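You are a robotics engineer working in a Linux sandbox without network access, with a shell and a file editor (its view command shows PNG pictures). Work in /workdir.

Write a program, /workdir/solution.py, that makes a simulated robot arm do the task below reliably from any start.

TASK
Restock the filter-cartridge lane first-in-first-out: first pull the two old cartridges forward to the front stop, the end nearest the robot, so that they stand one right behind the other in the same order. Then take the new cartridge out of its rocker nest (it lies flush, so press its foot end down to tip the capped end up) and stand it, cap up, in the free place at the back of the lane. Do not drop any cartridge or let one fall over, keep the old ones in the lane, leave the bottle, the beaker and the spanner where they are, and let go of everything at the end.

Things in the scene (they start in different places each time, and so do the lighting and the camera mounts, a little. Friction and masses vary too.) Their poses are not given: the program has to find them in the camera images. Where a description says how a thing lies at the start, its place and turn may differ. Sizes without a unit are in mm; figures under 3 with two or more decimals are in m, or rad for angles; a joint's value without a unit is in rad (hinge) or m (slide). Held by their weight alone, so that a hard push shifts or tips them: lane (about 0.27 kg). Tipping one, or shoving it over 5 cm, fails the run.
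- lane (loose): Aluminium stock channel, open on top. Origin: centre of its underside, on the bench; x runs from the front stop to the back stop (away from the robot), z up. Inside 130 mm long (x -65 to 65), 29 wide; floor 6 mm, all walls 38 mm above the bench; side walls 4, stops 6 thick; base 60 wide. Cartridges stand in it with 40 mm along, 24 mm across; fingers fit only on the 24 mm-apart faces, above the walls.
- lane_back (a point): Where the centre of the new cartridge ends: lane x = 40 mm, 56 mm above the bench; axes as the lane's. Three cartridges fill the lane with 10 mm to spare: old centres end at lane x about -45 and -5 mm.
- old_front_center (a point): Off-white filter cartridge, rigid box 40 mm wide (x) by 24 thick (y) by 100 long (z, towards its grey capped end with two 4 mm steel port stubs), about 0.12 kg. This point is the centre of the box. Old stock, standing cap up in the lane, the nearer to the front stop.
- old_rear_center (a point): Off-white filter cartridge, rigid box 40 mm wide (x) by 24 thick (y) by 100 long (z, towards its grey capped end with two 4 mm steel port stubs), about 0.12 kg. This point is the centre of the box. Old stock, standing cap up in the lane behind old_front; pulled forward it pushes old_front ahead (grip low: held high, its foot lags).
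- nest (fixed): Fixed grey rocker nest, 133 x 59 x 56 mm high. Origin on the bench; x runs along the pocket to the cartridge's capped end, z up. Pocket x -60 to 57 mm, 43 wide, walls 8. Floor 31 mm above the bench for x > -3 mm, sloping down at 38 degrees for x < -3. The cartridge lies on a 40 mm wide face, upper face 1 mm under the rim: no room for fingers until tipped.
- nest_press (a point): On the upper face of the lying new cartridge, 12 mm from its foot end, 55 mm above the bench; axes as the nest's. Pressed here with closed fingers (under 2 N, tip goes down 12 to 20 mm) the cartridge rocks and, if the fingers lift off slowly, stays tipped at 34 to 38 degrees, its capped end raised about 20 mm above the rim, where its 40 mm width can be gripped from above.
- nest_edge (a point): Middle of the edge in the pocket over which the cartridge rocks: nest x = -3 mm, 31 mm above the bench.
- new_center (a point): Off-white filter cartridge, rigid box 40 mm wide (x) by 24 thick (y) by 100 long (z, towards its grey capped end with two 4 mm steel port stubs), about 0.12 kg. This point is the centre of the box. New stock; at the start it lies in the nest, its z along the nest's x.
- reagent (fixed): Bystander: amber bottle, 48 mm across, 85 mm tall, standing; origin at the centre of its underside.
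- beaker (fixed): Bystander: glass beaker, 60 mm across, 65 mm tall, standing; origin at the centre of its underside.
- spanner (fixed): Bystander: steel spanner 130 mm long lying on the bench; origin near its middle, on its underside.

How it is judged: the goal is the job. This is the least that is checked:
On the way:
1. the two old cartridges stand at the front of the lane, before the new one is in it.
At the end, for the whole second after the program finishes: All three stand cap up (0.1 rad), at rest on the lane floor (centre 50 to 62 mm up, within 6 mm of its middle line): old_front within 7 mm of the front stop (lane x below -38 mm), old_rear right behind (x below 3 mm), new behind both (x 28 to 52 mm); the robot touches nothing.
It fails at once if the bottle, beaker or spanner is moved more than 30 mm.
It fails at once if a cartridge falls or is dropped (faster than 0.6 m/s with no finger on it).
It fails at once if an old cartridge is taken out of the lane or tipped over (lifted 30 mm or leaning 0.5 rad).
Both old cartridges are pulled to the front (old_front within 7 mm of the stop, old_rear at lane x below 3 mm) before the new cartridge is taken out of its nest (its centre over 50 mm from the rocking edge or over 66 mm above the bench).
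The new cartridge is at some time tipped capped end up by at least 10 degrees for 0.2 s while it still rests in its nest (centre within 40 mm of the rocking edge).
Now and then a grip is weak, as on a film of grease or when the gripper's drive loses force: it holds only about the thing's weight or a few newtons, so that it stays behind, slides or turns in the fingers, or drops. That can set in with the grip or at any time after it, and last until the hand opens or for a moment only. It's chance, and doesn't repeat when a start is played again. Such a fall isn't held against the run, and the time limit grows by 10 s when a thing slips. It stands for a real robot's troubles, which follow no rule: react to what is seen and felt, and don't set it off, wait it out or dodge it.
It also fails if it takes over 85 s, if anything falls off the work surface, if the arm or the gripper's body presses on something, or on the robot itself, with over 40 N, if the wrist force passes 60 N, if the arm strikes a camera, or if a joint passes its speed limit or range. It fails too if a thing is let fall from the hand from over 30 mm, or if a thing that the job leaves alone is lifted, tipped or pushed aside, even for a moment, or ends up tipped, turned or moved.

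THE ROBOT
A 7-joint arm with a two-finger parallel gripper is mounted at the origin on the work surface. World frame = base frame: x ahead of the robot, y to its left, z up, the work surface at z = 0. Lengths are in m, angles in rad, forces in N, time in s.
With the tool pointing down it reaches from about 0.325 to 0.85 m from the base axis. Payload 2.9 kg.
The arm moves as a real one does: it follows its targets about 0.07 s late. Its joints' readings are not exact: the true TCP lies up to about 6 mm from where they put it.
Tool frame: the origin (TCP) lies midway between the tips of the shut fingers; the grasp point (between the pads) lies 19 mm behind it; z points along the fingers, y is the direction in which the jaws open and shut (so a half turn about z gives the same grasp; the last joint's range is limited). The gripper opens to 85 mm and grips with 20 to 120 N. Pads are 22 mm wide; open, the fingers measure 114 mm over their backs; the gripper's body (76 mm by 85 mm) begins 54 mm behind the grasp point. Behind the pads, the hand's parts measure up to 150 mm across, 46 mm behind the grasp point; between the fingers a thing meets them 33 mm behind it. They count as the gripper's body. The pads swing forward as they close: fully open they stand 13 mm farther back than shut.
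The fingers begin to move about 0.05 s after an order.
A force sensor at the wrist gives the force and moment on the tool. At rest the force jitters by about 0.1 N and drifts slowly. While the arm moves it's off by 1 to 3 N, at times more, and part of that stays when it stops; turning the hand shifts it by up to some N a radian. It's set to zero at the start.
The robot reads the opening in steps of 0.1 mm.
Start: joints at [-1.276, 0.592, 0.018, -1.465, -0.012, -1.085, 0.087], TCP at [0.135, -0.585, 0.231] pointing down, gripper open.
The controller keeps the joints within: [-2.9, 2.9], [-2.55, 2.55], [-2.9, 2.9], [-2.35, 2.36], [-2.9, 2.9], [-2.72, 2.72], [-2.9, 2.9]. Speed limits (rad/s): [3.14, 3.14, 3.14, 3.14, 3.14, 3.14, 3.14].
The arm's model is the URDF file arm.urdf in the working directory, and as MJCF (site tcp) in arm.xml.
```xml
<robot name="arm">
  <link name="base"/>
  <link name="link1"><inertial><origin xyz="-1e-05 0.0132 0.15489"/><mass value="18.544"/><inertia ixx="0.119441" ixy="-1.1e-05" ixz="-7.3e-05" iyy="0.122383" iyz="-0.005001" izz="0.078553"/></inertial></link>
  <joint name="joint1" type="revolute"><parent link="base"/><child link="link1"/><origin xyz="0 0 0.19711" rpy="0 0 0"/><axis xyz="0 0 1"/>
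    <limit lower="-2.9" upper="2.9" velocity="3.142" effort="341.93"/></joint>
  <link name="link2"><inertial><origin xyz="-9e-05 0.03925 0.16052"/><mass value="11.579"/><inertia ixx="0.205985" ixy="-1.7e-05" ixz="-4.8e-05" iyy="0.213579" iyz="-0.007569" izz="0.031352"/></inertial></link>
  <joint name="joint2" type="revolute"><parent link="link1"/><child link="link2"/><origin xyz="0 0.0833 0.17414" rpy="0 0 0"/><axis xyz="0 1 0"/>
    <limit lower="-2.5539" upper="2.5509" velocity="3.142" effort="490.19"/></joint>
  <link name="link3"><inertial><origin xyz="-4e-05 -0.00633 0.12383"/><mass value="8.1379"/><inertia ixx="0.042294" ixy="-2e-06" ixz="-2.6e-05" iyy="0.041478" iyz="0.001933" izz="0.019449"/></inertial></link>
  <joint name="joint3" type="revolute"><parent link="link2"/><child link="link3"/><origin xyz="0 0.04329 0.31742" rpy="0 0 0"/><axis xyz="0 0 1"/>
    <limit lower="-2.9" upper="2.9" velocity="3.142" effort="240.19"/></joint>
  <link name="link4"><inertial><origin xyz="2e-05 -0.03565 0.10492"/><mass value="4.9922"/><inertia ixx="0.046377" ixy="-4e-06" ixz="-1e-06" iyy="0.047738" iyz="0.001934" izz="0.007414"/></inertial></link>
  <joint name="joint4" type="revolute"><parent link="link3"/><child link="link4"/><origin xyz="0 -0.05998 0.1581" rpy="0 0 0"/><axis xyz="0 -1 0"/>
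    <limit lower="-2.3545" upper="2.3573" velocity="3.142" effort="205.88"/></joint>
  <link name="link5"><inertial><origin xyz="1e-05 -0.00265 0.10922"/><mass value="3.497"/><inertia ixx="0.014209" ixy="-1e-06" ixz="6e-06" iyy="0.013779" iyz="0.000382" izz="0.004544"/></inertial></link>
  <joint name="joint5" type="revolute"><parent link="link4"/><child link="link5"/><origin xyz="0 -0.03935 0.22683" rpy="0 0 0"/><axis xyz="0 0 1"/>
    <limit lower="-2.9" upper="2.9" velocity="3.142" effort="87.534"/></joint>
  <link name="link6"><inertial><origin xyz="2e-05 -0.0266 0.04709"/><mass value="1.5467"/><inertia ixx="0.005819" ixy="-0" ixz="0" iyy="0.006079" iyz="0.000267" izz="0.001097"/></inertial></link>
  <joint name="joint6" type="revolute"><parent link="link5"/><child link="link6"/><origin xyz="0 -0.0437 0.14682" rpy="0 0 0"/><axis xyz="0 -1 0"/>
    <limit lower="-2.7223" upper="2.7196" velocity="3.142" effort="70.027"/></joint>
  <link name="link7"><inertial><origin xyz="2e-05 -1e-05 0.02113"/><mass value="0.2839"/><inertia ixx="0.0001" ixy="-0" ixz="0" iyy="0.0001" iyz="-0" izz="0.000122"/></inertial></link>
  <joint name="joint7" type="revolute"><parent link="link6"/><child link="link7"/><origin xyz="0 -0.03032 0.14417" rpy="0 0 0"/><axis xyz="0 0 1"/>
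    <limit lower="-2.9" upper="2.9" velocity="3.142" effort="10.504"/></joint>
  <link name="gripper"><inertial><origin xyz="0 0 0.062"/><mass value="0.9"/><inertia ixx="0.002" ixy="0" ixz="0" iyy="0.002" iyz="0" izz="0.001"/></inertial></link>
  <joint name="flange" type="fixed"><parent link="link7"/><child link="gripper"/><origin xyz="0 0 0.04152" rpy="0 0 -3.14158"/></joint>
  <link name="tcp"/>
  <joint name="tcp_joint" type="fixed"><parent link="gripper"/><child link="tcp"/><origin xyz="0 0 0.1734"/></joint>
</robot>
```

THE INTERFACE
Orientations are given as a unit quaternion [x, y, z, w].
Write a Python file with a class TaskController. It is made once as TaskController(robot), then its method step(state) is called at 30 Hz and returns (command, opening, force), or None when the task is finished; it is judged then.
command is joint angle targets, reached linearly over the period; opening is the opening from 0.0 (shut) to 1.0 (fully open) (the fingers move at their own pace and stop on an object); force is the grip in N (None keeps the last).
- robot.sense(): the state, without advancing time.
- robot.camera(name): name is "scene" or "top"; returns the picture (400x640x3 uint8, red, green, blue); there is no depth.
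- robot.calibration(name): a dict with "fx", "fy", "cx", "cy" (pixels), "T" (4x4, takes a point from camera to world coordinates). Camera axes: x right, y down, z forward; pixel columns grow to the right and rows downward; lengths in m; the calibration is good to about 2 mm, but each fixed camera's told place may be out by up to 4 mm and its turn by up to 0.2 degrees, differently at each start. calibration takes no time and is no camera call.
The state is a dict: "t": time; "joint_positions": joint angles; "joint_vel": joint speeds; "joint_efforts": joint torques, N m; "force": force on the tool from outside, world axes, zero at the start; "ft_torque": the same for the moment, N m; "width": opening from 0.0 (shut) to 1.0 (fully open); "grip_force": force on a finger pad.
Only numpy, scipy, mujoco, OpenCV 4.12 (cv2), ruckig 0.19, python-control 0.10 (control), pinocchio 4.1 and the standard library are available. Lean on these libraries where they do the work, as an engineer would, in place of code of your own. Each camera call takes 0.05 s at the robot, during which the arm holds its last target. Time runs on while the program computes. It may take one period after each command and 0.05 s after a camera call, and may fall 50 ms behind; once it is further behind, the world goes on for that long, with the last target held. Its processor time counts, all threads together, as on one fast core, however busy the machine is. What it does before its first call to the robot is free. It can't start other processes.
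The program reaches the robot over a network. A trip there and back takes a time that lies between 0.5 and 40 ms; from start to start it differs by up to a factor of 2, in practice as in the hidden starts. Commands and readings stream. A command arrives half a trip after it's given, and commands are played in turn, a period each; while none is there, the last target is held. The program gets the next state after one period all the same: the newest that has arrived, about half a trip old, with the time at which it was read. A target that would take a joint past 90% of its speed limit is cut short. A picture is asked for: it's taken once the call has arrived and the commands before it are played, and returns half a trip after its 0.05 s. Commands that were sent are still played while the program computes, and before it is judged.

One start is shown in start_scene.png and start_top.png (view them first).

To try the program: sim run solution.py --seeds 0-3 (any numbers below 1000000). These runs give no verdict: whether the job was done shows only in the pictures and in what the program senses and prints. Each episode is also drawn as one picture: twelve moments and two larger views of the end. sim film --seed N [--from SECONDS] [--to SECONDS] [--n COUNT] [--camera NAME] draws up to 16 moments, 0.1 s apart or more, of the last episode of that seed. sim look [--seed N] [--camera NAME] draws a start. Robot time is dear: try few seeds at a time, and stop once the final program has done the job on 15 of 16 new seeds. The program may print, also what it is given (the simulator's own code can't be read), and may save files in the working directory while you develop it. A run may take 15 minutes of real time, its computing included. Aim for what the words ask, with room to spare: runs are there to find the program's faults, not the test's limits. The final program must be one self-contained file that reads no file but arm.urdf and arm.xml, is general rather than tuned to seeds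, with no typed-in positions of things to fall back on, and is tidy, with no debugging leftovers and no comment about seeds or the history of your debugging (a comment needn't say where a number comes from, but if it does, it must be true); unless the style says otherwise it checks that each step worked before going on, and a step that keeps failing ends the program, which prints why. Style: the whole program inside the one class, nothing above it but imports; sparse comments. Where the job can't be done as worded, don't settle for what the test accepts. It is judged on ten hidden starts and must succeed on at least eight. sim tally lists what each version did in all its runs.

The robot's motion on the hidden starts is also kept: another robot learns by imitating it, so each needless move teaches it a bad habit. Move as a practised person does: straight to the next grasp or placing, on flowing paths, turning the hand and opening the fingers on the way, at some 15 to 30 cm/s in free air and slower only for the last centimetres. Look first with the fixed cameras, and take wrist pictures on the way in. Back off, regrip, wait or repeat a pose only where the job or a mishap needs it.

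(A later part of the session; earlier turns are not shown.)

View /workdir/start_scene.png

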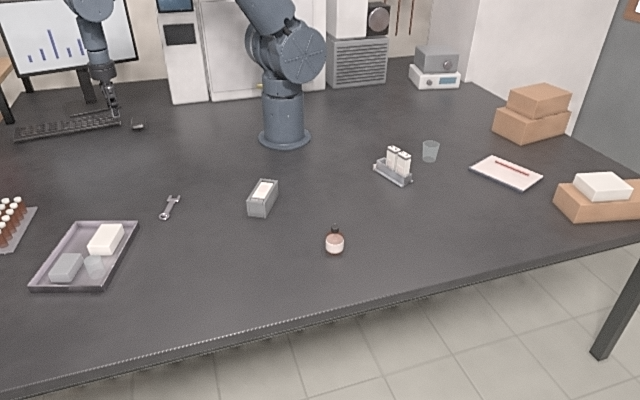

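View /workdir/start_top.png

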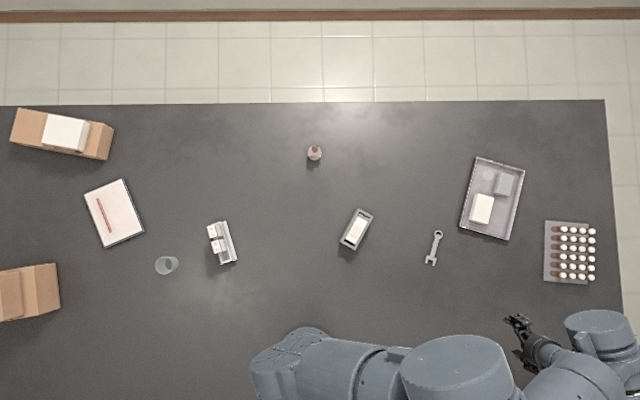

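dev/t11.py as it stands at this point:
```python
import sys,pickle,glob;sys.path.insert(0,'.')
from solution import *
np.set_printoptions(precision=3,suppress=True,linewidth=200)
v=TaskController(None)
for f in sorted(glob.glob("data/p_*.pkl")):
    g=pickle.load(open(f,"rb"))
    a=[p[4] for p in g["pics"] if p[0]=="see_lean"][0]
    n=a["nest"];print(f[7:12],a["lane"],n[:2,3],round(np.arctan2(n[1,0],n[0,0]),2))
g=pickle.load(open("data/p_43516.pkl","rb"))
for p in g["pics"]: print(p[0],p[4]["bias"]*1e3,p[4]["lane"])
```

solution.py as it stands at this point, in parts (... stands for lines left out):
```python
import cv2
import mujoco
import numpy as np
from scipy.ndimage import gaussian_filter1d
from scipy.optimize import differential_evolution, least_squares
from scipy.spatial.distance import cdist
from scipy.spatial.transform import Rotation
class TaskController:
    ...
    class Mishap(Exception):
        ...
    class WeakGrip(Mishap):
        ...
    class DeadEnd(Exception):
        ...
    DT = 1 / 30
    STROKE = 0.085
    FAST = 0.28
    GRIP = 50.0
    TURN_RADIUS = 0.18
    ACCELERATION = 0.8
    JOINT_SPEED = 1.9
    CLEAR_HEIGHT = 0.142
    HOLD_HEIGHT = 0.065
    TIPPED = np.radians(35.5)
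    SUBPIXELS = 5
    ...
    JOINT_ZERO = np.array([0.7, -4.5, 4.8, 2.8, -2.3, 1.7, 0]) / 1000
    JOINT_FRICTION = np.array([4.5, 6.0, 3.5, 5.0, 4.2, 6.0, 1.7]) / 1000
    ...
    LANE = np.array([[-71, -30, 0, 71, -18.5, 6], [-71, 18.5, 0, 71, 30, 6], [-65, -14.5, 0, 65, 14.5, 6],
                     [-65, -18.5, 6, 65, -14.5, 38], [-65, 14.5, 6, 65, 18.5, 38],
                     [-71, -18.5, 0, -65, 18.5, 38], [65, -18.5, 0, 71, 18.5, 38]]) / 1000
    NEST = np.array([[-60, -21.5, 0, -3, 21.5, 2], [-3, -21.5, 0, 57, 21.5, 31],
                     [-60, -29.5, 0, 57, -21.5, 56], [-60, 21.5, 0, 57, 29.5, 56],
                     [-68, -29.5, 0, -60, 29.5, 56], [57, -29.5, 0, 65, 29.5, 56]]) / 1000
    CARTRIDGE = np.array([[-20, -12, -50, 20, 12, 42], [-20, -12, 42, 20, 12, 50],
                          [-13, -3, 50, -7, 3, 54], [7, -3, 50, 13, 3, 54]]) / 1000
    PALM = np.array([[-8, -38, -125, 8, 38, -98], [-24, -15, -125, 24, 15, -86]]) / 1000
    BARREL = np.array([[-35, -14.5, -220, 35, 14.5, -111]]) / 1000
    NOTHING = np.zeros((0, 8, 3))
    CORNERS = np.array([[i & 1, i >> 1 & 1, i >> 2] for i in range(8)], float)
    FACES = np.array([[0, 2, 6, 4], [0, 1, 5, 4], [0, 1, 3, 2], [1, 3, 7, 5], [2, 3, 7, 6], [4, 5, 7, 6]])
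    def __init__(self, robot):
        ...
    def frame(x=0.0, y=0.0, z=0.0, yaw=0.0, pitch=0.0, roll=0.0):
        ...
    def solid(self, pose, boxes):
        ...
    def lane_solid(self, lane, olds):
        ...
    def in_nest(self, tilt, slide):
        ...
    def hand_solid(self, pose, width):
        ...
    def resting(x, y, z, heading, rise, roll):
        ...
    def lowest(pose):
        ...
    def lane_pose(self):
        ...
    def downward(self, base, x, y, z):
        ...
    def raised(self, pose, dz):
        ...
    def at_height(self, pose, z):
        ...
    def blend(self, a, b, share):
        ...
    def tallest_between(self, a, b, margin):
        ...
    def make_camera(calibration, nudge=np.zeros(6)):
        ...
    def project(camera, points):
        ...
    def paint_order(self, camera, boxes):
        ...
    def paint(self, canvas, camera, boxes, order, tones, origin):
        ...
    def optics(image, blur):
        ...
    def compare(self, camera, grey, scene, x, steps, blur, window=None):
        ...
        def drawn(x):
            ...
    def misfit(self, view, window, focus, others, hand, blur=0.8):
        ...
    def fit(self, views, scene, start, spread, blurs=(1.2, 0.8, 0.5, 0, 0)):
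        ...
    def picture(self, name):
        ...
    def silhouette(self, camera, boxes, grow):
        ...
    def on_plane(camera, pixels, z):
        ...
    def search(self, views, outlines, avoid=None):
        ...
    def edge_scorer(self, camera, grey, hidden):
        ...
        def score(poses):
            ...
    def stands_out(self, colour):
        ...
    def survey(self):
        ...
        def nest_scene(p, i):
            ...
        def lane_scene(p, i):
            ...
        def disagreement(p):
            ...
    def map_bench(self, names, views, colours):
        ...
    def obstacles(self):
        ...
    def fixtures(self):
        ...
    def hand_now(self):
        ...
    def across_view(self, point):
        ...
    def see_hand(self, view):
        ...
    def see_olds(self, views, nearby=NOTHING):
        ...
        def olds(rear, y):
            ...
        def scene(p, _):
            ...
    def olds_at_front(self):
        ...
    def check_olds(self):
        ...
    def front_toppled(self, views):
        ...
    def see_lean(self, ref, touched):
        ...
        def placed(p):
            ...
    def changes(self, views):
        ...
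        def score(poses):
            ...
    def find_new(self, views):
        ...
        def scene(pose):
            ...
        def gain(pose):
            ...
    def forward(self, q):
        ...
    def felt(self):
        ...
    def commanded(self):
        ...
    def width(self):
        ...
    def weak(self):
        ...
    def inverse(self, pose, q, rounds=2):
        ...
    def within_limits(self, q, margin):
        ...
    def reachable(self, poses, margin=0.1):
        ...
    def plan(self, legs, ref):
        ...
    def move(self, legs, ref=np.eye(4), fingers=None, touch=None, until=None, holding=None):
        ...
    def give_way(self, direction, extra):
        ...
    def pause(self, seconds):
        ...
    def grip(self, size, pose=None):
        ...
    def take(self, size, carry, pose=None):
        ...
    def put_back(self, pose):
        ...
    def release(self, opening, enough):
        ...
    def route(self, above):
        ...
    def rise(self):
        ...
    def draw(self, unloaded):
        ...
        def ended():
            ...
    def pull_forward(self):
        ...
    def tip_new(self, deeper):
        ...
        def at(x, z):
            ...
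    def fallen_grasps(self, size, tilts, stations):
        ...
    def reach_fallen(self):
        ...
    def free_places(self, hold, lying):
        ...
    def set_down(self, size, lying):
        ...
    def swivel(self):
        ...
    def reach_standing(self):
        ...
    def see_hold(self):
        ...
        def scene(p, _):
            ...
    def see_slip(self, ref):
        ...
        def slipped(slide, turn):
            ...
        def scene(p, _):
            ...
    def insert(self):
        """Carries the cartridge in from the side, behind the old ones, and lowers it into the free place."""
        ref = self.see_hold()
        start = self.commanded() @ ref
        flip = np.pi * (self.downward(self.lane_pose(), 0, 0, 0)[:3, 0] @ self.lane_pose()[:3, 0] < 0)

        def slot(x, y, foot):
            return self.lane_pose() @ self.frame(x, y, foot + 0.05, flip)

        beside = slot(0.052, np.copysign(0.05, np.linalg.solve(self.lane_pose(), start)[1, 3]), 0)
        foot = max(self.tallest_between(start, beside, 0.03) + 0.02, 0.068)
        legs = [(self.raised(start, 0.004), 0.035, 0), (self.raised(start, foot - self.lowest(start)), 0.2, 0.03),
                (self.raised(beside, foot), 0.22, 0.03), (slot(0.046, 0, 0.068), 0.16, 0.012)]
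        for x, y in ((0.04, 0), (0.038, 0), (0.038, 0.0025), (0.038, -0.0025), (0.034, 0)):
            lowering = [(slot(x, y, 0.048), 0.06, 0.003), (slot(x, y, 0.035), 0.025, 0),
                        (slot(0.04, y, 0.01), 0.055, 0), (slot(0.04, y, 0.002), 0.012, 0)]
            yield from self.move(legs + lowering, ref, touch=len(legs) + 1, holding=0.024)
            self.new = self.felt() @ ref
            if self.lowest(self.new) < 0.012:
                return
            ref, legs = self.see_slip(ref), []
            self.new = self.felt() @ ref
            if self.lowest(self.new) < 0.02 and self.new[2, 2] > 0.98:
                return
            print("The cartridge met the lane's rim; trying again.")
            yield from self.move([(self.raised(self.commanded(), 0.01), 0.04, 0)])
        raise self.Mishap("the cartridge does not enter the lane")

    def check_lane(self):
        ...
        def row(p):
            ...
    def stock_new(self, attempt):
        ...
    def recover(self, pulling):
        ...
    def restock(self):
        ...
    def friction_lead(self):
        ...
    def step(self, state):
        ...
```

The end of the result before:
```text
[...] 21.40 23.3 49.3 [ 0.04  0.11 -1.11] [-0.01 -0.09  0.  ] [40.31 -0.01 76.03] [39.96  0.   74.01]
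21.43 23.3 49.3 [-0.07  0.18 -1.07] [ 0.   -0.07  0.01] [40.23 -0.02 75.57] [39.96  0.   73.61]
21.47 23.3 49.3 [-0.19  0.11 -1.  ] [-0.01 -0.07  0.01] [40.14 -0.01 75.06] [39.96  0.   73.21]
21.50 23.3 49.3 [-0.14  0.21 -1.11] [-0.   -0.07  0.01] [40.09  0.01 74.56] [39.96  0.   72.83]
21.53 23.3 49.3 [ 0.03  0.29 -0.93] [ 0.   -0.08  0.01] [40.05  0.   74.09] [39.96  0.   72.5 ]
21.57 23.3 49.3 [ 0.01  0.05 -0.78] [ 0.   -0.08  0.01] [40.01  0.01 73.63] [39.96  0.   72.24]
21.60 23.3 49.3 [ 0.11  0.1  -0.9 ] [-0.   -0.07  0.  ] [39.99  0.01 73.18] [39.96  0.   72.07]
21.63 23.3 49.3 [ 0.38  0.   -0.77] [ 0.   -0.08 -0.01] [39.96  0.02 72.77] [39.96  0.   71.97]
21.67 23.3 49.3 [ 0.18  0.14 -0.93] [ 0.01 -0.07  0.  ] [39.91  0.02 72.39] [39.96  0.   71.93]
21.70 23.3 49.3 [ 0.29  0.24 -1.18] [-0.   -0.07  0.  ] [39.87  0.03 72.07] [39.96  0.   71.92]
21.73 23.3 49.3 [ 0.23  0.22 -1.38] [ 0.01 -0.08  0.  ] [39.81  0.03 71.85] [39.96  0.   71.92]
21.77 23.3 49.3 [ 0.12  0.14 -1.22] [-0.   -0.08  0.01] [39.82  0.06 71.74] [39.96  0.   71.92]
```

```bash
cd /workdir && cat > dev/t12.py <<'E'
import sys,pickle,glob;sys.path.insert(0,'.')
from solution import *
np.set_printoptions(precision=1,suppress=True,linewidth=200)
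v=TaskController(None)
for f in sorted(glob.glob("data/p_*.pkl")):
    g=pickle.load(open(f,"rb"))
    a0=[p[4] for p in g["pics"] if p[0]=="pull_forward"][0]
    L=v.frame(*a0["lane"][:2],0,a0["lane"][2]);Li=np.linalg.inv(L)
    a1=[p[4] for p in g["pics"] if p[0]=="see_lean"][0]
    who,name,col,st,a=[p for p in g["pics"] if p[0]=="check_lane"][0]
    for k,x in a.items(): setattr(v,k,x)
    v.state=st;v.colour=col
    view=(v.cameras[name],cv2.cvtColor(col,cv2.COLOR_RGB2GRAY).astype(np.float32))
    nest,hand=v.solid(v.nest,v.NEST),v.hand_now()
    row=lambda p:np.array([[p[2]-0.04,0,0],[p[2],p[3],0],[p[4],p[5],0]])
    p,_=v.fit([view],lambda p,_:(v.lane_solid([*p[:2],v.lane[2]],row(p)),nest,hand),np.r_[v.lane[:2],-.005,0,.04,0],[.005,.005]+[.005,.001]*2,(1.2,.8,.5,0,0,0,0))
    print(f[7:12],"lane shift at press",(Li@[*a1["lane"][:2],0,1])[:2]*1e3,"end",(Li@[*p[:2],0,1])[:2]*1e3,"rear",round(p[2]*1e3,1),"new",p[4:]*1e3,"bias",a["bias"]@L[:3,:3]*1e3)
E
python dev/t12.py
```

```text
42434 lane shift at press [1.3 0.1] end [ 3.8 -0.1] rear -4.7 new [40.6 -0.9] bias [ 0.2 -2.3  0. ]
42704 lane shift at press [-1.9  0.1] end [-1.5 -0.5] rear -0.7 new [40.3 -3.2] bias [-1.2  2.5  0. ]
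42769 lane shift at press [-0.9 -0.3] end [-1.  -0.4] rear -6.6 new [41.3 -0.1] bias [ 1.6 -4.   0. ]
43516 lane shift at press [-0.3 -0.3] end [-0.3 -0. ] rear -9.1 new [40.2 -1. ] bias [ 2.1 -0.7  0. ]
43596 lane shift at press [-0.4 -0.4] end [-0.2 -0.4] rear -7.9 new [42.  -0.7] bias [-1.6 -1.1  0. ]
43672 lane shift at press [-2.7  1.2] end [-2.5  1.6] rear -7.4 new [39.8 -1.9] bias [2.5 0.4 0. ]
44207 lane shift at press [-3.   1.2] end [-2.   1.3] rear -7.9 new [40.6 -0.1] bias [ 1.3 -1.3  0. ]
44998 lane shift at press [-1.5 -0.3] end [-1.2 -0. ] rear -4.4 new [41.1 -1.1] bias [-2.6 -2.7  0. ]
45303 lane shift at press [-3.3 -0.4] end [-3.5 -0.3] rear -8.5 new [42.2 -0.2] bias [-5.1 -3.7  0. ]
45800 lane shift at press [-2.2  1.6] end [-1.1  1. ] rear -6.9 new [41.6 -0.2] bias [ 2.5 -3.7  0. ]
46401 lane shift at press [-1.2 -0.6] end [-1.6 -0.4] rear -6.5 new [41.3 -0.1] bias [ 0.  -3.7  0. ]
```

```bash
cd /workdir && cat > /tmp/e.py <<'E'
exec(open('dev/ed.py').read())
rep('''        for x, y in ((0.04, 0), (0.038, 0), (0.038, 0.0025), (0.038, -0.0025), (0.034, 0)):''','''        for x, y in ((0.0385, 0), (0.0365, 0), (0.0375, 0.0025), (0.0375, -0.0025), (0.034, 0)):''')
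rep("(slot(0.04, y, 0.01), 0.055, 0), (slot(0.04, y, 0.002), 0.012, 0)]","(slot(0.039, y, 0.01), 0.055, 0), (slot(0.039, y, 0.002), 0.012, 0)]")
save()
E
python /tmp/e.py
cat > dev/mc.py <<'E'
import sys,pickle,glob,time,collections;sys.path.insert(0,'.')
from solution import *
np.set_printoptions(precision=2,suppress=True,linewidth=200)
g=pickle.load(open("data/p_43516.pkl","rb"))
class F(TaskController):
    def survey(s):
        r=s.rng
        while True:
            R=r.uniform([.43,.45],[.69,.69]);B=r.uniform(-.62,.62,2);P=np.c_[R*np.cos(B),R*np.sin(B)]
            if .18<np.linalg.norm(P[0]-P[1])<.5: break
        s.lane=np.r_[P[0],r.uniform(-.33,.33)];s.nest=s.frame(*P[1],0,r.uniform(-.7,.7));s.new=s.nest@s.in_nest(0,0)
        s.olds=np.array([[-.013,0,0],[.038,0,0]]);s.cameras=g["cams"];s.colour=np.zeros((400,640,3),np.uint8);s.busy={"scene":np.zeros((400,640),bool)}
        C=[]
        while len(C)<3:
            c=r.uniform([.35,-.4],[.8,.45])
            if np.linalg.norm(np.r_[P,np.reshape(C,(-1,2))]-c,axis=1).min()>.15:C.append(c)
        xy=np.concatenate([c+.03*np.c_[np.cos(np.arange(8)*.785),np.sin(np.arange(8)*.785)] for c in C])
        s.clutter=np.c_[xy,np.full(len(xy),.085),np.full(len(xy),.1)]
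    def picture(s,n): pass
    def see_hand(s,v): pass
    def see_olds(s,v): s.olds=np.array([[-.045,0,0],[-.005,0,0]])
    def see_lean(s,ref,t): p=s.felt()@ref; s.placed=np.linalg.solve(s.lane_pose(),p[:,3])[:2]; return s.raised(p,-s.lowest(p))
    def see_hold(s): return np.linalg.inv(s.felt())@s.new
    def check_lane(s): return True
    def grip(s,size,pose=None):
        s.w=size;yield
    def release(s,a,b): yield
    def recover(s,p): raise s.DeadEnd("x"); yield
import io,contextlib
res=collections.Counter();T=[];W=[];slow=[]
for k in range(int(sys.argv[1])):
    v=F(None);v.rng=np.random.default_rng(k);v.w=.04
    q=np.array([-1.276,0.592,0.018,-1.465,-0.012,-1.085,0.087]);t=0;Q=[];o=io.StringIO();m=0
    with contextlib.redirect_stdout(o):
        while True:
            t0=time.process_time()
            out=v.step(dict(t=t,joint_positions=q,force=np.zeros(3),ft_torque=np.zeros(3),width=v.w/.085,grip_force=50))
            m=max(m,time.process_time()-t0)
            if out is None:break
            q=v.q;t+=1/30;Q.append(q)
    line=o.getvalue().splitlines()[0];Q=np.array(Q);slow.append(m)
    ok=line.startswith("Done");res[line[-30:]]+=1
    if ok:T.append(t);W.append(np.r_[np.abs(Q).max(0),np.abs(v.placed[1])])
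    else: print(k,line,v.lane,round(np.hypot(*v.lane[:2]),2),v.nest[:2,3],np.arctan2(v.nest[1,0],v.nest[0,0]).round(2),q)
print(res,np.percentile(T,[5,50,95,100]),np.percentile(W,[50,95,100],axis=0),np.percentile(slow,[50,95,100]),sep="\n")
E
OMP_NUM_THREADS=1 python dev/mc.py 200
```

```text
0 Mishap at 19.1 s: a move lies out of the arm's reach. [0.63 0.18 0.24] 0.65 [ 0.42 -0.18] 0.06 [ 0.15  0.83  0.07 -1.53 -0.08 -0.79  0.02]
1 Mishap at 18.3 s: a move lies out of the arm's reach. [0.47 0.2  0.03] 0.51 [ 0.55 -0.06] -0.66 [ 0.24  0.71  0.03 -1.84 -0.03 -0.6   0.26]
2 Mishap at 18.4 s: a move lies out of the arm's reach. [0.46 0.19 0.07] 0.5 [ 0.46 -0.25] 0.32 [ 0.2   0.53  0.15 -2.27 -0.23 -0.36 -2.65]
3 Mishap at 17.1 s: a move lies out of the arm's reach. [ 0.45 -0.01  0.15] 0.45 [ 0.51 -0.23] -0.54 [-0.18  0.71  0.05 -1.84 -0.06 -0.6  -0.23]
4 Mishap at 18.8 s: a move lies out of the arm's reach. [0.55 0.21 0.25] 0.59 [ 0.5  -0.21] 0.06 [ 0.21  0.75  0.06 -1.72 -0.07 -0.68  0.07]
5 Mishap at 17.1 s: a move lies out of the arm's reach. [ 0.64  0.01 -0.29] 0.64 [ 0.62 -0.17] -0.16 [-0.04  0.75  0.01 -1.73 -0.01 -0.66  0.27]
6 Mishap at 18.2 s: a move lies out of the arm's reach. [0.67 0.15 0.12] 0.69 [ 0.59 -0.13] -0.53 [ 0.08  0.82  0.09 -1.55 -0.1  -0.78  0.1 ]
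7 Mishap at 18.6 s: a move lies out of the arm's reach. [ 0.56  0.2  -0.13] 0.59 [ 0.63 -0.22] 0.52 [ 0.22  0.8   0.02 -1.61 -0.03 -0.73  0.39]
9 Mishap at 18.0 s: a move lies out of the arm's reach. [0.65 0.08 0.14] 0.66 [0.49 0.18] 0.58 [ 0.    0.81  0.05 -1.59 -0.05 -0.75 -0.06]
10 Mishap at 18.2 s: a move lies out of the arm's reach. [0.5  0.21 0.05] 0.54 [ 0.67 -0.14] 0.35 [ 0.2   0.76  0.05 -1.71 -0.05 -0.68  0.23]
11 Mishap at 17.7 s: a move lies out of the arm's reach. [ 0.46  0.06 -0.23] 0.46 [ 0.48 -0.31] 0.6 [ 0.01  0.68 -0.03 -1.94  0.04 -0.53  0.2 ]
12 Mishap at 16.1 s: a move lies out of the arm's reach. [ 0.46 -0.19 -0.1 ] 0.5 [ 0.62 -0.26] -0.38 [-0.49  0.75  0.04 -1.75 -0.05 -0.66 -0.31]
13 Mishap at 19.0 s: a move lies out of the arm's reach. [ 0.61  0.25 -0.28] 0.65 [ 0.63 -0.19] 0.63 [ 0.27  0.89  0.02 -1.42 -0.02 -0.84  0.57]
14 Mishap at 19.2 s: a move lies out of the arm's reach. [0.53 0.17 0.1 ] 0.55 [ 0.5 -0.3] 0.33 [ 0.2   0.71  0.01 -1.84 -0.01 -0.6   0.13]
15 Mishap at 17.0 s: a move lies out of the arm's reach. [ 0.6  -0.12  0.05] 0.61 [ 0.55 -0.35] -0.5 [-0.36  0.74  0.05 -1.75 -0.06 -0.66 -0.32]
17 Mishap at 17.3 s: a move lies out of the arm's reach. [ 0.65  0.05 -0.19] 0.65 [ 0.48 -0.08] -0.16 [-0.04  0.85  0.06 -1.51 -0.06 -0.8   0.23]
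18 Mishap at 10.5 s: a move lies out of the arm's reach. [ 0.54 -0.13  0.27] 0.55 [0.46 0.14] 0.54 [ 0.29  0.65  0.14 -1.99 -0.17 -0.53  0.01]
19 Mishap at 16.1 s: a move lies out of the arm's reach. [ 0.52 -0.15 -0.13] 0.54 [ 0.57 -0.35] 0.31 [-0.4   0.77  0.04 -1.69 -0.05 -0.7  -0.2 ]
21 Mishap at 18.8 s: a move lies out of the arm's reach. [0.61 0.16 0.09] 0.63 [ 0.52 -0.29] 0.67 [ 0.13  0.83  0.07 -1.54 -0.08 -0.78  0.15]
22 Mishap at 10.2 s: a move lies out of the arm's reach. [ 0.46 -0.26 -0.03] 0.53 [0.49 0.09] 0.68 [ 0.19  0.67  0.14 -1.94 -0.17 -0.56 -0.23]
24 Mishap at 18.2 s: a move lies out of the arm's reach. [0.6  0.16 0.29] 0.62 [ 0.64 -0.07] -0.66 [ 0.1   0.79  0.1  -1.63 -0.11 -0.74 -0.03]
26 Mishap at 10.5 s: a move lies out of the arm's reach. [ 0.48 -0.28  0.21] 0.56 [0.49 0.13] 0.07 [ 0.26  0.69  0.12 -1.9  -0.14 -0.58  0.41]
29 Mishap at 17.2 s: a move lies out of the arm's reach. [ 0.44  0.01 -0.24] 0.44 [ 0.55 -0.16] -0.67 [-0.08  0.63 -0.03 -2.06  0.04 -0.46  0.11]
30 Mishap at 10.1 s: a move lies out of the arm's reach. [ 0.43 -0.24  0.19] 0.49 [0.55 0.06] 0.51 [ 0.11  0.74  0.15 -1.76 -0.16 -0.66 -0.17]
31 Mishap at 18.2 s: a move lies out of the arm's reach. [0.65 0.14 0.12] 0.66 [ 0.47 -0.02] -0.64 [ 0.08  0.82  0.09 -1.57 -0.09 -0.77  0.09]
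32 Mishap at 18.4 s: a move lies out of the arm's reach. [0.51 0.33 0.22] 0.61 [0.67 0.14] -0.06 [ 0.48  0.73  0.05 -1.77 -0.06 -0.64  0.35]
33 Mishap at 19.0 s: a move lies out of the arm's reach. [0.48 0.26 0.06] 0.55 [ 0.56 -0.18] -0.2 [ 0.32  0.74  0.02 -1.77 -0.03 -0.64  0.31]
35 Mishap at 10.5 s: a move lies out of the arm's reach. [ 0.45 -0.03  0.2 ] 0.46 [0.39 0.22] 0.57 [ 0.49  0.61  0.15 -2.08 -0.2  -0.47  0.23]
36 Mishap at 18.0 s: a move lies out of the arm's reach. [0.42 0.22 0.12] 0.48 [ 0.54 -0.07] 0.02 [ 0.3   0.66  0.   -1.97 -0.   -0.52  0.19]
38 Mishap at 18.5 s: a move lies out of the arm's reach. [ 0.62  0.27 -0.04] 0.67 [ 0.46 -0.  ] -0.02 [ 0.33  0.83  0.04 -1.54 -0.05 -0.78  0.44]
39 Mishap at 17.9 s: a move lies out of the arm's reach. [ 0.6   0.21 -0.22] 0.63 [0.64 0.01] -0.16 [ 0.26  0.79  0.01 -1.64 -0.02 -0.71  0.5 ]
42 Mishap at 17.8 s: a move lies out of the arm's reach. [ 0.43  0.14 -0.25] 0.45 [0.64 0.24] -0.07 [ 0.17  0.67 -0.02 -1.95  0.02 -0.53  0.39]
43 Mishap at 18.1 s: a move lies out of the arm's reach. [ 0.55  0.18 -0.05] 0.58 [ 0.48 -0.15] -0.07 [ 0.2   0.77  0.02 -1.7  -0.03 -0.68  0.3 ]
45 Mishap at 18.6 s: a move lies out of the arm's reach. [0.52 0.34 0.21] 0.62 [ 0.58 -0.02] 0.51 [ 0.42  0.76  0.05 -1.72 -0.06 -0.68  0.3 ]
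48 Mishap at 18.0 s: a move lies out of the arm's reach. [ 0.58  0.18 -0.32] 0.6 [ 0.6  -0.15] 0.37 [ 0.18  0.82  0.   -1.57 -0.01 -0.76  0.51]
52 Mishap at 17.7 s: a move lies out of the arm's reach. [0.59 0.01 0.03] 0.59 [ 0.48 -0.34] 0.66 [-0.11  0.8   0.06 -1.62 -0.07 -0.73 -0.04]
55 Mishap at 18.6 s: a move lies out of the arm's reach. [ 0.54  0.14 -0.29] 0.56 [0.54 0.33] -0.01 [ 0.19  0.74 -0.05 -1.8   0.05 -0.62  0.4 ]
56 Mishap at 11.7 s: no free place for the cartridge is in reach. [0.51 0.35 0.03] 0.62 [0.44 0.12] -0.37 [ 0.27  0.63  0.11 -2.06 -0.14 -0.48  0.86]
57 Mishap at 18.7 s: a move lies out of the arm's reach. [ 0.55  0.25 -0.07] 0.61 [ 0.55 -0.11] -0.48 [ 0.32  0.78  0.02 -1.66 -0.03 -0.71  0.43]
60 Mishap at 18.3 s: a move lies out of the arm's reach. [0.52 0.12 0.04] 0.53 [ 0.44 -0.29] 0.39 [ 0.11  0.71  0.02 -1.84 -0.02 -0.6   0.1 ]
62 Mishap at 18.2 s: a move lies out of the arm's reach. [0.55 0.2  0.13] 0.59 [ 0.61 -0.16] 0.6 [ 0.19  0.78  0.06 -1.66 -0.07 -0.71  0.16]
64 Mishap at 10.2 s: a move lies out of the arm's reach. [ 0.58 -0.35  0.24] 0.68 [ 0.56 -0.13] -0.58 [-0.21  0.79  0.08 -1.66 -0.09 -0.71  0.5 ]
71 Mishap at 17.3 s: a move lies out of the arm's reach. [0.48 0.01 0.06] 0.48 [ 0.43 -0.17] -0.65 [-0.1   0.67  0.02 -1.93 -0.03 -0.55 -0.11]
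77 Mishap at 19.1 s: a move lies out of the arm's reach. [ 0.48  0.19 -0.08] 0.51 [ 0.48 -0.26] 0.41 [ 0.28  0.71 -0.04 -1.87  0.04 -0.58  0.31]
79 Mishap at 19.1 s: a move lies out of the arm's reach. [0.39 0.24 0.25] 0.46 [ 0.39 -0.24] 0.47 [ 0.45  0.61 -0.04 -2.11  0.05 -0.43  0.13]
80 Mishap at 10.5 s: a move lies out of the arm's reach. [ 0.52 -0.34  0.06] 0.62 [0.45 0.05] -0.39 [ 0.13  0.64  0.08 -2.04 -0.11 -0.48  0.69]
81 Mishap at 18.0 s: a move lies out of the arm's reach. [ 0.47  0.27 -0.04] 0.54 [0.5  0.07] 0.0 [ 0.43  0.71 -0.02 -1.86  0.02 -0.58  0.44]
83 Mishap at 17.3 s: a move lies out of the arm's reach. [ 0.51  0.08 -0.1 ] 0.51 [ 0.45 -0.11] -0.35 [ 0.06  0.68 -0.01 -1.91  0.01 -0.55  0.16]
84 Mishap at 17.1 s: a move lies out of the arm's reach. [ 0.48  0.09 -0.14] 0.49 [ 0.6  -0.17] 0.48 [ 0.02  0.77  0.03 -1.7  -0.04 -0.68  0.22]
86 Mishap at 17.0 s: a move lies out of the arm's reach. [ 0.58  0.08 -0.09] 0.59 [ 0.49 -0.08] 0.41 [ 0.    0.83  0.06 -1.55 -0.06 -0.78  0.18]
88 Mishap at 17.8 s: a move lies out of the arm's reach. [ 0.48 -0.08  0.07] 0.48 [0.45 0.1 ] -0.41 [-0.25  0.74  0.   -1.77 -0.01 -0.64 -0.31]
90 Mishap at 10.6 s: a move lies out of the arm's reach. [ 0.48 -0.24  0.01] 0.54 [0.41 0.18] 0.23 [ 0.41  0.62  0.13 -2.07 -0.16 -0.47  0.44]
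91 Mishap at 18.3 s: a move lies out of the arm's reach. [0.46 0.19 0.22] 0.5 [ 0.65 -0.17] 0.57 [ 0.2   0.69  0.04 -1.89 -0.05 -0.58  0.05]
93 Mishap at 19.2 s: a move lies out of the arm's reach. [0.5  0.33 0.17] 0.6 [ 0.46 -0.03] -0.65 [ 0.37  0.78  0.06 -1.65 -0.07 -0.72  0.3 ]
94 Mishap at 19.2 s: a move lies out of the arm's reach. [ 0.47  0.13 -0.11] 0.49 [ 0.54 -0.34] -0.33 [ 0.16  0.7  -0.02 -1.87  0.02 -0.58  0.24]
96 Mishap at 19.3 s: a move lies out of the arm's reach. [ 0.62  0.25 -0.24] 0.67 [ 0.47 -0.19] -0.05 [ 0.3   0.87  0.01 -1.46 -0.02 -0.82  0.56]
101 Mishap at 17.7 s: a move lies out of the arm's reach. [ 0.63  0.23 -0.14] 0.68 [0.53 0.06] 0.59 [ 0.24  0.87  0.05 -1.44 -0.06 -0.84  0.46]
102 Mishap at 18.1 s: a move lies out of the arm's reach. [0.43 0.18 0.12] 0.47 [ 0.57 -0.15] -0.05 [ 0.2   0.68  0.02 -1.92 -0.03 -0.55  0.12]
103 Mishap at 10.9 s: a move lies out of the arm's reach. [ 0.47 -0.2   0.24] 0.51 [0.45 0.22] -0.56 [ 0.43  0.68  0.11 -1.92 -0.13 -0.56  1.18]
104 Mishap at 17.3 s: a move lies out of the arm's reach. [0.51 0.15 0.1 ] 0.53 [ 0.63 -0.07] 0.45 [ 0.09  0.75  0.06 -1.74 -0.06 -0.67  0.09]
106 Mishap at 10.8 s: a move lies out of the arm's reach. [ 0.61 -0.31  0.31] 0.69 [ 0.46 -0.02] -0.51 [-0.02  0.65  0.07 -2.01 -0.09 -0.5   0.63]
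109 Mishap at 18.2 s: a move lies out of the arm's reach. [0.54 0.17 0.07] 0.57 [ 0.64 -0.14] -0.43 [ 0.14  0.77  0.06 -1.67 -0.07 -0.71  0.18]
110 Mishap at 17.4 s: a move lies out of the arm's reach. [ 0.65  0.18 -0.17] 0.67 [0.57 0.  ] 0.53 [ 0.11  0.94  0.09 -1.28 -0.09 -0.93  0.4 ]
111 Mishap at 11.3 s: no free place for the cartridge is in reach. [ 0.59  0.23 -0.17] 0.63 [0.4  0.26] -0.42 [ 0.55  0.64  0.12 -2.01 -0.15 -0.51  1.21]
112 Mishap at 18.1 s: a move lies out of the arm's reach. [ 0.41  0.18 -0.12] 0.45 [ 0.54 -0.17] 0.31 [ 0.28  0.66 -0.05 -1.98  0.06 -0.51  0.33]
113 Mishap at 10.0 s: a move lies out of the arm's reach. [ 0.41 -0.19 -0.03] 0.45 [0.48 0.07] 0.7 [ 0.14  0.65  0.14 -1.97 -0.17 -0.53 -0.29]
115 Mishap at 18.5 s: a move lies out of the arm's reach. [ 0.61  0.03 -0.33] 0.61 [0.55 0.23] -0.54 [-0.02  0.79 -0.01 -1.65  0.01 -0.71  0.3 ]
117 Mishap at 17.7 s: a move lies out of the arm's reach. [0.65 0.08 0.01] 0.66 [ 0.48 -0.08] -0.28 [ 0.03  0.74  0.03 -1.78 -0.04 -0.64  0.08]
118 Mishap at 18.2 s: a move lies out of the arm's reach. [ 0.55  0.12 -0.04] 0.57 [0.4  0.23] 0.53 [ 0.14  0.74 -0.03 -1.78  0.03 -0.63  0.15]
119 Mishap at 18.0 s: a move lies out of the arm's reach. [0.62 0.05 0.04] 0.63 [ 0.38 -0.26] 0.67 [-0.05  0.82  0.06 -1.56 -0.07 -0.77  0.01]
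121 Mishap at 17.8 s: a move lies out of the arm's reach. [0.55 0.23 0.06] 0.59 [0.52 0.05] 0.41 [ 0.39  0.66 -0.03 -1.99  0.03 -0.5   0.29]
123 Mishap at 18.7 s: a move lies out of the arm's reach. [0.41 0.24 0.21] 0.48 [ 0.62 -0.18] 0.55 [ 0.3   0.66  0.02 -1.97 -0.02 -0.52  0.12]
125 Mishap at 10.8 s: no free place for the cartridge is in reach. [ 0.43  0.16 -0.12] 0.46 [0.57 0.28] -0.53 [ 0.41  0.85  0.16 -1.5  -0.16 -0.82  1.17]
126 Mishap at 19.1 s: a move lies out of the arm's reach. [ 0.53  0.19 -0.26] 0.57 [ 0.42 -0.23] -0.03 [ 0.21  0.82 -0.02 -1.58  0.02 -0.75  0.45]
127 Mishap at 10.5 s: a move lies out of the arm's reach. [ 0.43 -0.11 -0.12] 0.45 [0.44 0.24] 0.12 [ 0.48  0.67  0.14 -1.93 -0.17 -0.56  0.62]
128 Mishap at 18.3 s: a move lies out of the arm's reach. [0.5  0.25 0.21] 0.56 [ 0.54 -0.1 ] 0.28 [ 0.31  0.71  0.04 -1.83 -0.04 -0.61  0.17]
129 Mishap at 19.2 s: a move lies out of the arm's reach. [0.55 0.31 0.28] 0.63 [ 0.63 -0.11] -0.3 [ 0.32  0.79  0.09 -1.63 -0.09 -0.73  0.18]
130 Mishap at 10.5 s: no free place for the cartridge is in reach. [ 0.51 -0.36  0.14] 0.63 [0.56 0.  ] -0.7 [ 0.01  0.76  0.08 -1.72 -0.09 -0.67  0.85]
131 Mishap at 17.2 s: a move lies out of the arm's reach. [ 0.6   0.02 -0.28] 0.6 [ 0.54 -0.25] 0.68 [-0.08  0.81  0.03 -1.59 -0.03 -0.75  0.25]
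134 Mishap at 18.1 s: a move lies out of the arm's reach. [ 0.68  0.04 -0.13] 0.68 [0.54 0.19] 0.42 [-0.06  0.91  0.06 -1.36 -0.06 -0.88  0.15]
135 Mishap at 17.9 s: a move lies out of the arm's reach. [0.43 0.24 0.24] 0.49 [0.49 0.  ] 0.12 [ 0.32  0.65  0.01 -2.   -0.02 -0.51  0.11]
136 Mishap at 17.1 s: a move lies out of the arm's reach. [ 0.48  0.01 -0.24] 0.48 [ 0.59 -0.27] -0.0 [-0.12  0.72  0.01 -1.81 -0.01 -0.62  0.15]
137 Mishap at 17.9 s: a move lies out of the arm's reach. [ 0.65 -0.06 -0.02] 0.65 [0.51 0.08] -0.03 [-0.21  0.8   0.02 -1.62 -0.03 -0.73 -0.14]
139 Mishap at 18.8 s: a move lies out of the arm's reach. [0.64 0.22 0.24] 0.68 [ 0.44 -0.15] 0.36 [ 0.2   0.83  0.09 -1.53 -0.1  -0.79  0.09]
140 Mishap at 18.1 s: a move lies out of the arm's reach. [0.58 0.15 0.07] 0.6 [ 0.56 -0.2 ] 0.08 [ 0.13  0.79  0.06 -1.64 -0.07 -0.72  0.16]
141 Mishap at 17.5 s: a move lies out of the arm's reach. [ 0.54  0.16 -0.28] 0.57 [ 0.63 -0.08] 0.44 [ 0.15  0.8   0.01 -1.62 -0.01 -0.73  0.45]
145 Mishap at 19.0 s: a move lies out of the arm's reach. [0.53 0.26 0.25] 0.59 [ 0.48 -0.18] 0.25 [ 0.31  0.74  0.05 -1.75 -0.06 -0.66  0.15]
148 Mishap at 19.0 s: a move lies out of the arm's reach. [0.48 0.23 0.07] 0.53 [ 0.64 -0.23] 0.2 [ 0.25  0.73  0.03 -1.79 -0.04 -0.63  0.24]
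150 Mishap at 17.8 s: a move lies out of the arm's reach. [0.4  0.15 0.12] 0.43 [ 0.66 -0.14] 0.33 [ 0.09  0.69  0.04 -1.89 -0.04 -0.57  0.04]
151 Mishap at 17.7 s: a move lies out of the arm's reach. [ 0.5   0.09 -0.28] 0.51 [ 0.45 -0.25] 0.37 [ 0.07  0.71 -0.03 -1.85  0.04 -0.59  0.31]
152 Mishap at 9.9 s: a move lies out of the arm's reach. [ 0.41 -0.26  0.03] 0.49 [0.51 0.02] 0.4 [ 0.05  0.69  0.13 -1.88 -0.15 -0.59 -0.12]
157 Mishap at 16.3 s: a move lies out of the arm's reach. [ 0.49 -0.07 -0.11] 0.5 [ 0.61 -0.24] 0.56 [-0.26  0.74  0.04 -1.76 -0.04 -0.65 -0.08]
158 Mishap at 17.6 s: a move lies out of the arm's reach. [0.47 0.01 0.01] 0.47 [ 0.58 -0.31] -0.62 [-0.11  0.7   0.03 -1.86 -0.04 -0.59 -0.05]
159 Mishap at 18.8 s: a move lies out of the arm's reach. [0.6  0.16 0.26] 0.62 [ 0.61 -0.3 ] 0.37 [ 0.11  0.79  0.08 -1.64 -0.09 -0.73 -0.01]
161 Mishap at 18.4 s: a move lies out of the arm's reach. [ 0.54  0.21 -0.03] 0.58 [ 0.47 -0.15] 0.05 [ 0.25  0.76  0.02 -1.71 -0.02 -0.68  0.32]
163 Mishap at 18.4 s: a move lies out of the arm's reach. [ 0.64  0.05 -0.17] 0.64 [0.43 0.17] 0.0 [-0.03  0.91  0.04 -1.37 -0.04 -0.88  0.19]
164 Mishap at 17.9 s: a move lies out of the arm's reach. [ 0.47  0.02 -0.26] 0.48 [ 0.57 -0.37] -0.6 [-0.1   0.72  0.   -1.82 -0.01 -0.61  0.18]
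166 Mishap at 18.1 s: a move lies out of the arm's reach. [0.6  0.16 0.29] 0.62 [ 0.46 -0.16] 0.24 [ 0.11  0.77  0.08 -1.68 -0.09 -0.7  -0.06]
167 Mishap at 17.4 s: a move lies out of the arm's reach. [0.46 0.04 0.2 ] 0.46 [ 0.55 -0.25] -0.17 [-0.07  0.67  0.04 -1.93 -0.05 -0.55 -0.19]
170 Mishap at 9.6 s: a move lies out of the arm's reach. [ 0.4  -0.26  0.1 ] 0.48 [ 0.58 -0.36] 0.24 [-0.54  0.93  0.14 -1.3  -0.14 -0.93 -0.61]
171 Mishap at 16.9 s: a move lies out of the arm's reach. [0.46 0.02 0.21] 0.46 [ 0.61 -0.18] 0.07 [-0.11  0.69  0.05 -1.88 -0.06 -0.58 -0.22]
172 Mishap at 17.2 s: a move lies out of the arm's reach. [ 0.47  0.05 -0.02] 0.47 [ 0.65 -0.16] -0.18 [-0.04  0.73  0.04 -1.78 -0.05 -0.64  0.06]
173 Mishap at 9.8 s: a move lies out of the arm's reach. [ 0.43 -0.12 -0.11] 0.45 [ 0.57 -0.01] 0.19 [-0.02  0.77  0.14 -1.69 -0.15 -0.7   0.01]
175 Mishap at 18.1 s: a move lies out of the arm's reach. [ 0.43  0.17 -0.16] 0.46 [ 0.5  -0.17] -0.25 [ 0.26  0.67 -0.05 -1.96  0.06 -0.52  0.34]
176 Mishap at 18.5 s: a move lies out of the arm's reach. [0.57 0.34 0.21] 0.67 [0.44 0.21] -0.2 [ 0.4   0.82  0.1  -1.55 -0.11 -0.79  0.34]
180 Mishap at 17.1 s: a move lies out of the arm's reach. [ 0.58  0.04 -0.21] 0.58 [ 0.57 -0.22] 0.04 [-0.07  0.81  0.04 -1.59 -0.05 -0.75  0.22]
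181 Mishap at 18.0 s: a move lies out of the arm's reach. [ 0.62  0.21 -0.09] 0.66 [ 0.58 -0.03] -0.23 [ 0.21  0.86  0.07 -1.48 -0.07 -0.82  0.4 ]
182 Mishap at 17.2 s: a move lies out of the arm's reach. [0.63 0.06 0.11] 0.64 [ 0.5  -0.16] 0.67 [-0.05  0.8   0.07 -1.62 -0.07 -0.74 -0.05]
183 Mishap at 19.0 s: a move lies out of the arm's reach. [0.66 0.16 0.18] 0.68 [ 0.58 -0.33] 0.34 [ 0.07  0.84  0.09 -1.51 -0.1  -0.81  0.03]
184 Mishap at 17.9 s: a move lies out of the arm's reach. [0.39 0.2  0.2 ] 0.43 [0.57 0.16] -0.37 [ 0.29  0.62  0.02 -2.06 -0.03 -0.46  0.13]
187 Mishap at 18.8 s: a move lies out of the arm's reach. [ 0.63  0.15 -0.  ] 0.65 [ 0.53 -0.25] -0.64 [ 0.09  0.87  0.09 -1.45 -0.09 -0.84  0.22]
188 Mishap at 17.7 s: a move lies out of the arm's reach. [0.42 0.18 0.15] 0.45 [0.62 0.09] -0.09 [ 0.26  0.63  0.01 -2.05 -0.01 -0.47  0.13]
190 Mishap at 18.2 s: a move lies out of the arm's reach. [0.47 0.32 0.06] 0.57 [0.46 0.09] 0.55 [ 0.52  0.71 -0.02 -1.84  0.02 -0.59  0.43]
193 Mishap at 18.2 s: a move lies out of the arm's reach. [ 0.54  0.14 -0.29] 0.56 [ 0.46 -0.23] 0.07 [ 0.17  0.75 -0.03 -1.75  0.03 -0.65  0.41]
195 Mishap at 17.9 s: a move lies out of the arm's reach. [0.41 0.15 0.07] 0.44 [ 0.46 -0.11] -0.46 [ 0.2   0.64 -0.02 -2.04  0.02 -0.48  0.11]
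196 Mishap at 11.2 s: no free place for the cartridge is in reach. [ 0.63  0.18 -0.26] 0.66 [0.48 0.28] -0.68 [ 0.49  0.73  0.12 -1.79 -0.14 -0.64  1.39]
197 Mishap at 17.7 s: a move lies out of the arm's reach. [ 0.63  0.24 -0.12] 0.67 [0.64 0.06] 0.54 [ 0.29  0.83  0.04 -1.55 -0.04 -0.77  0.47]
198 Mishap at 10.5 s: a move lies out of the arm's reach. [ 0.56 -0.31  0.19] 0.64 [0.64 0.06] 0.56 [ 0.07  0.87  0.16 -1.44 -0.16 -0.85 -0.27]
199 Mishap at 16.3 s: a move lies out of the arm's reach. [ 0.55 -0.17 -0.1 ] 0.57 [ 0.59 -0.35] -0.28 [-0.45  0.73  0.03 -1.78 -0.04 -0.64 -0.29]
Counter({"e lies out of the arm's reach.": 114, 'Done: the lane is restocked.': 81, 'for the cartridge is in reach.': 5})
[20.37 21.43 24.37 25.47]
[[1.28 1.11 0.25 2.1  1.04 1.25 2.72 0.1 ]
 [1.28 1.25 0.31 2.22 1.51 1.74 2.84 0.1 ]
 [1.28 1.61 0.94 2.24 1.84 1.97 2.87 0.12]]
[0.01 0.01 0.02]
```

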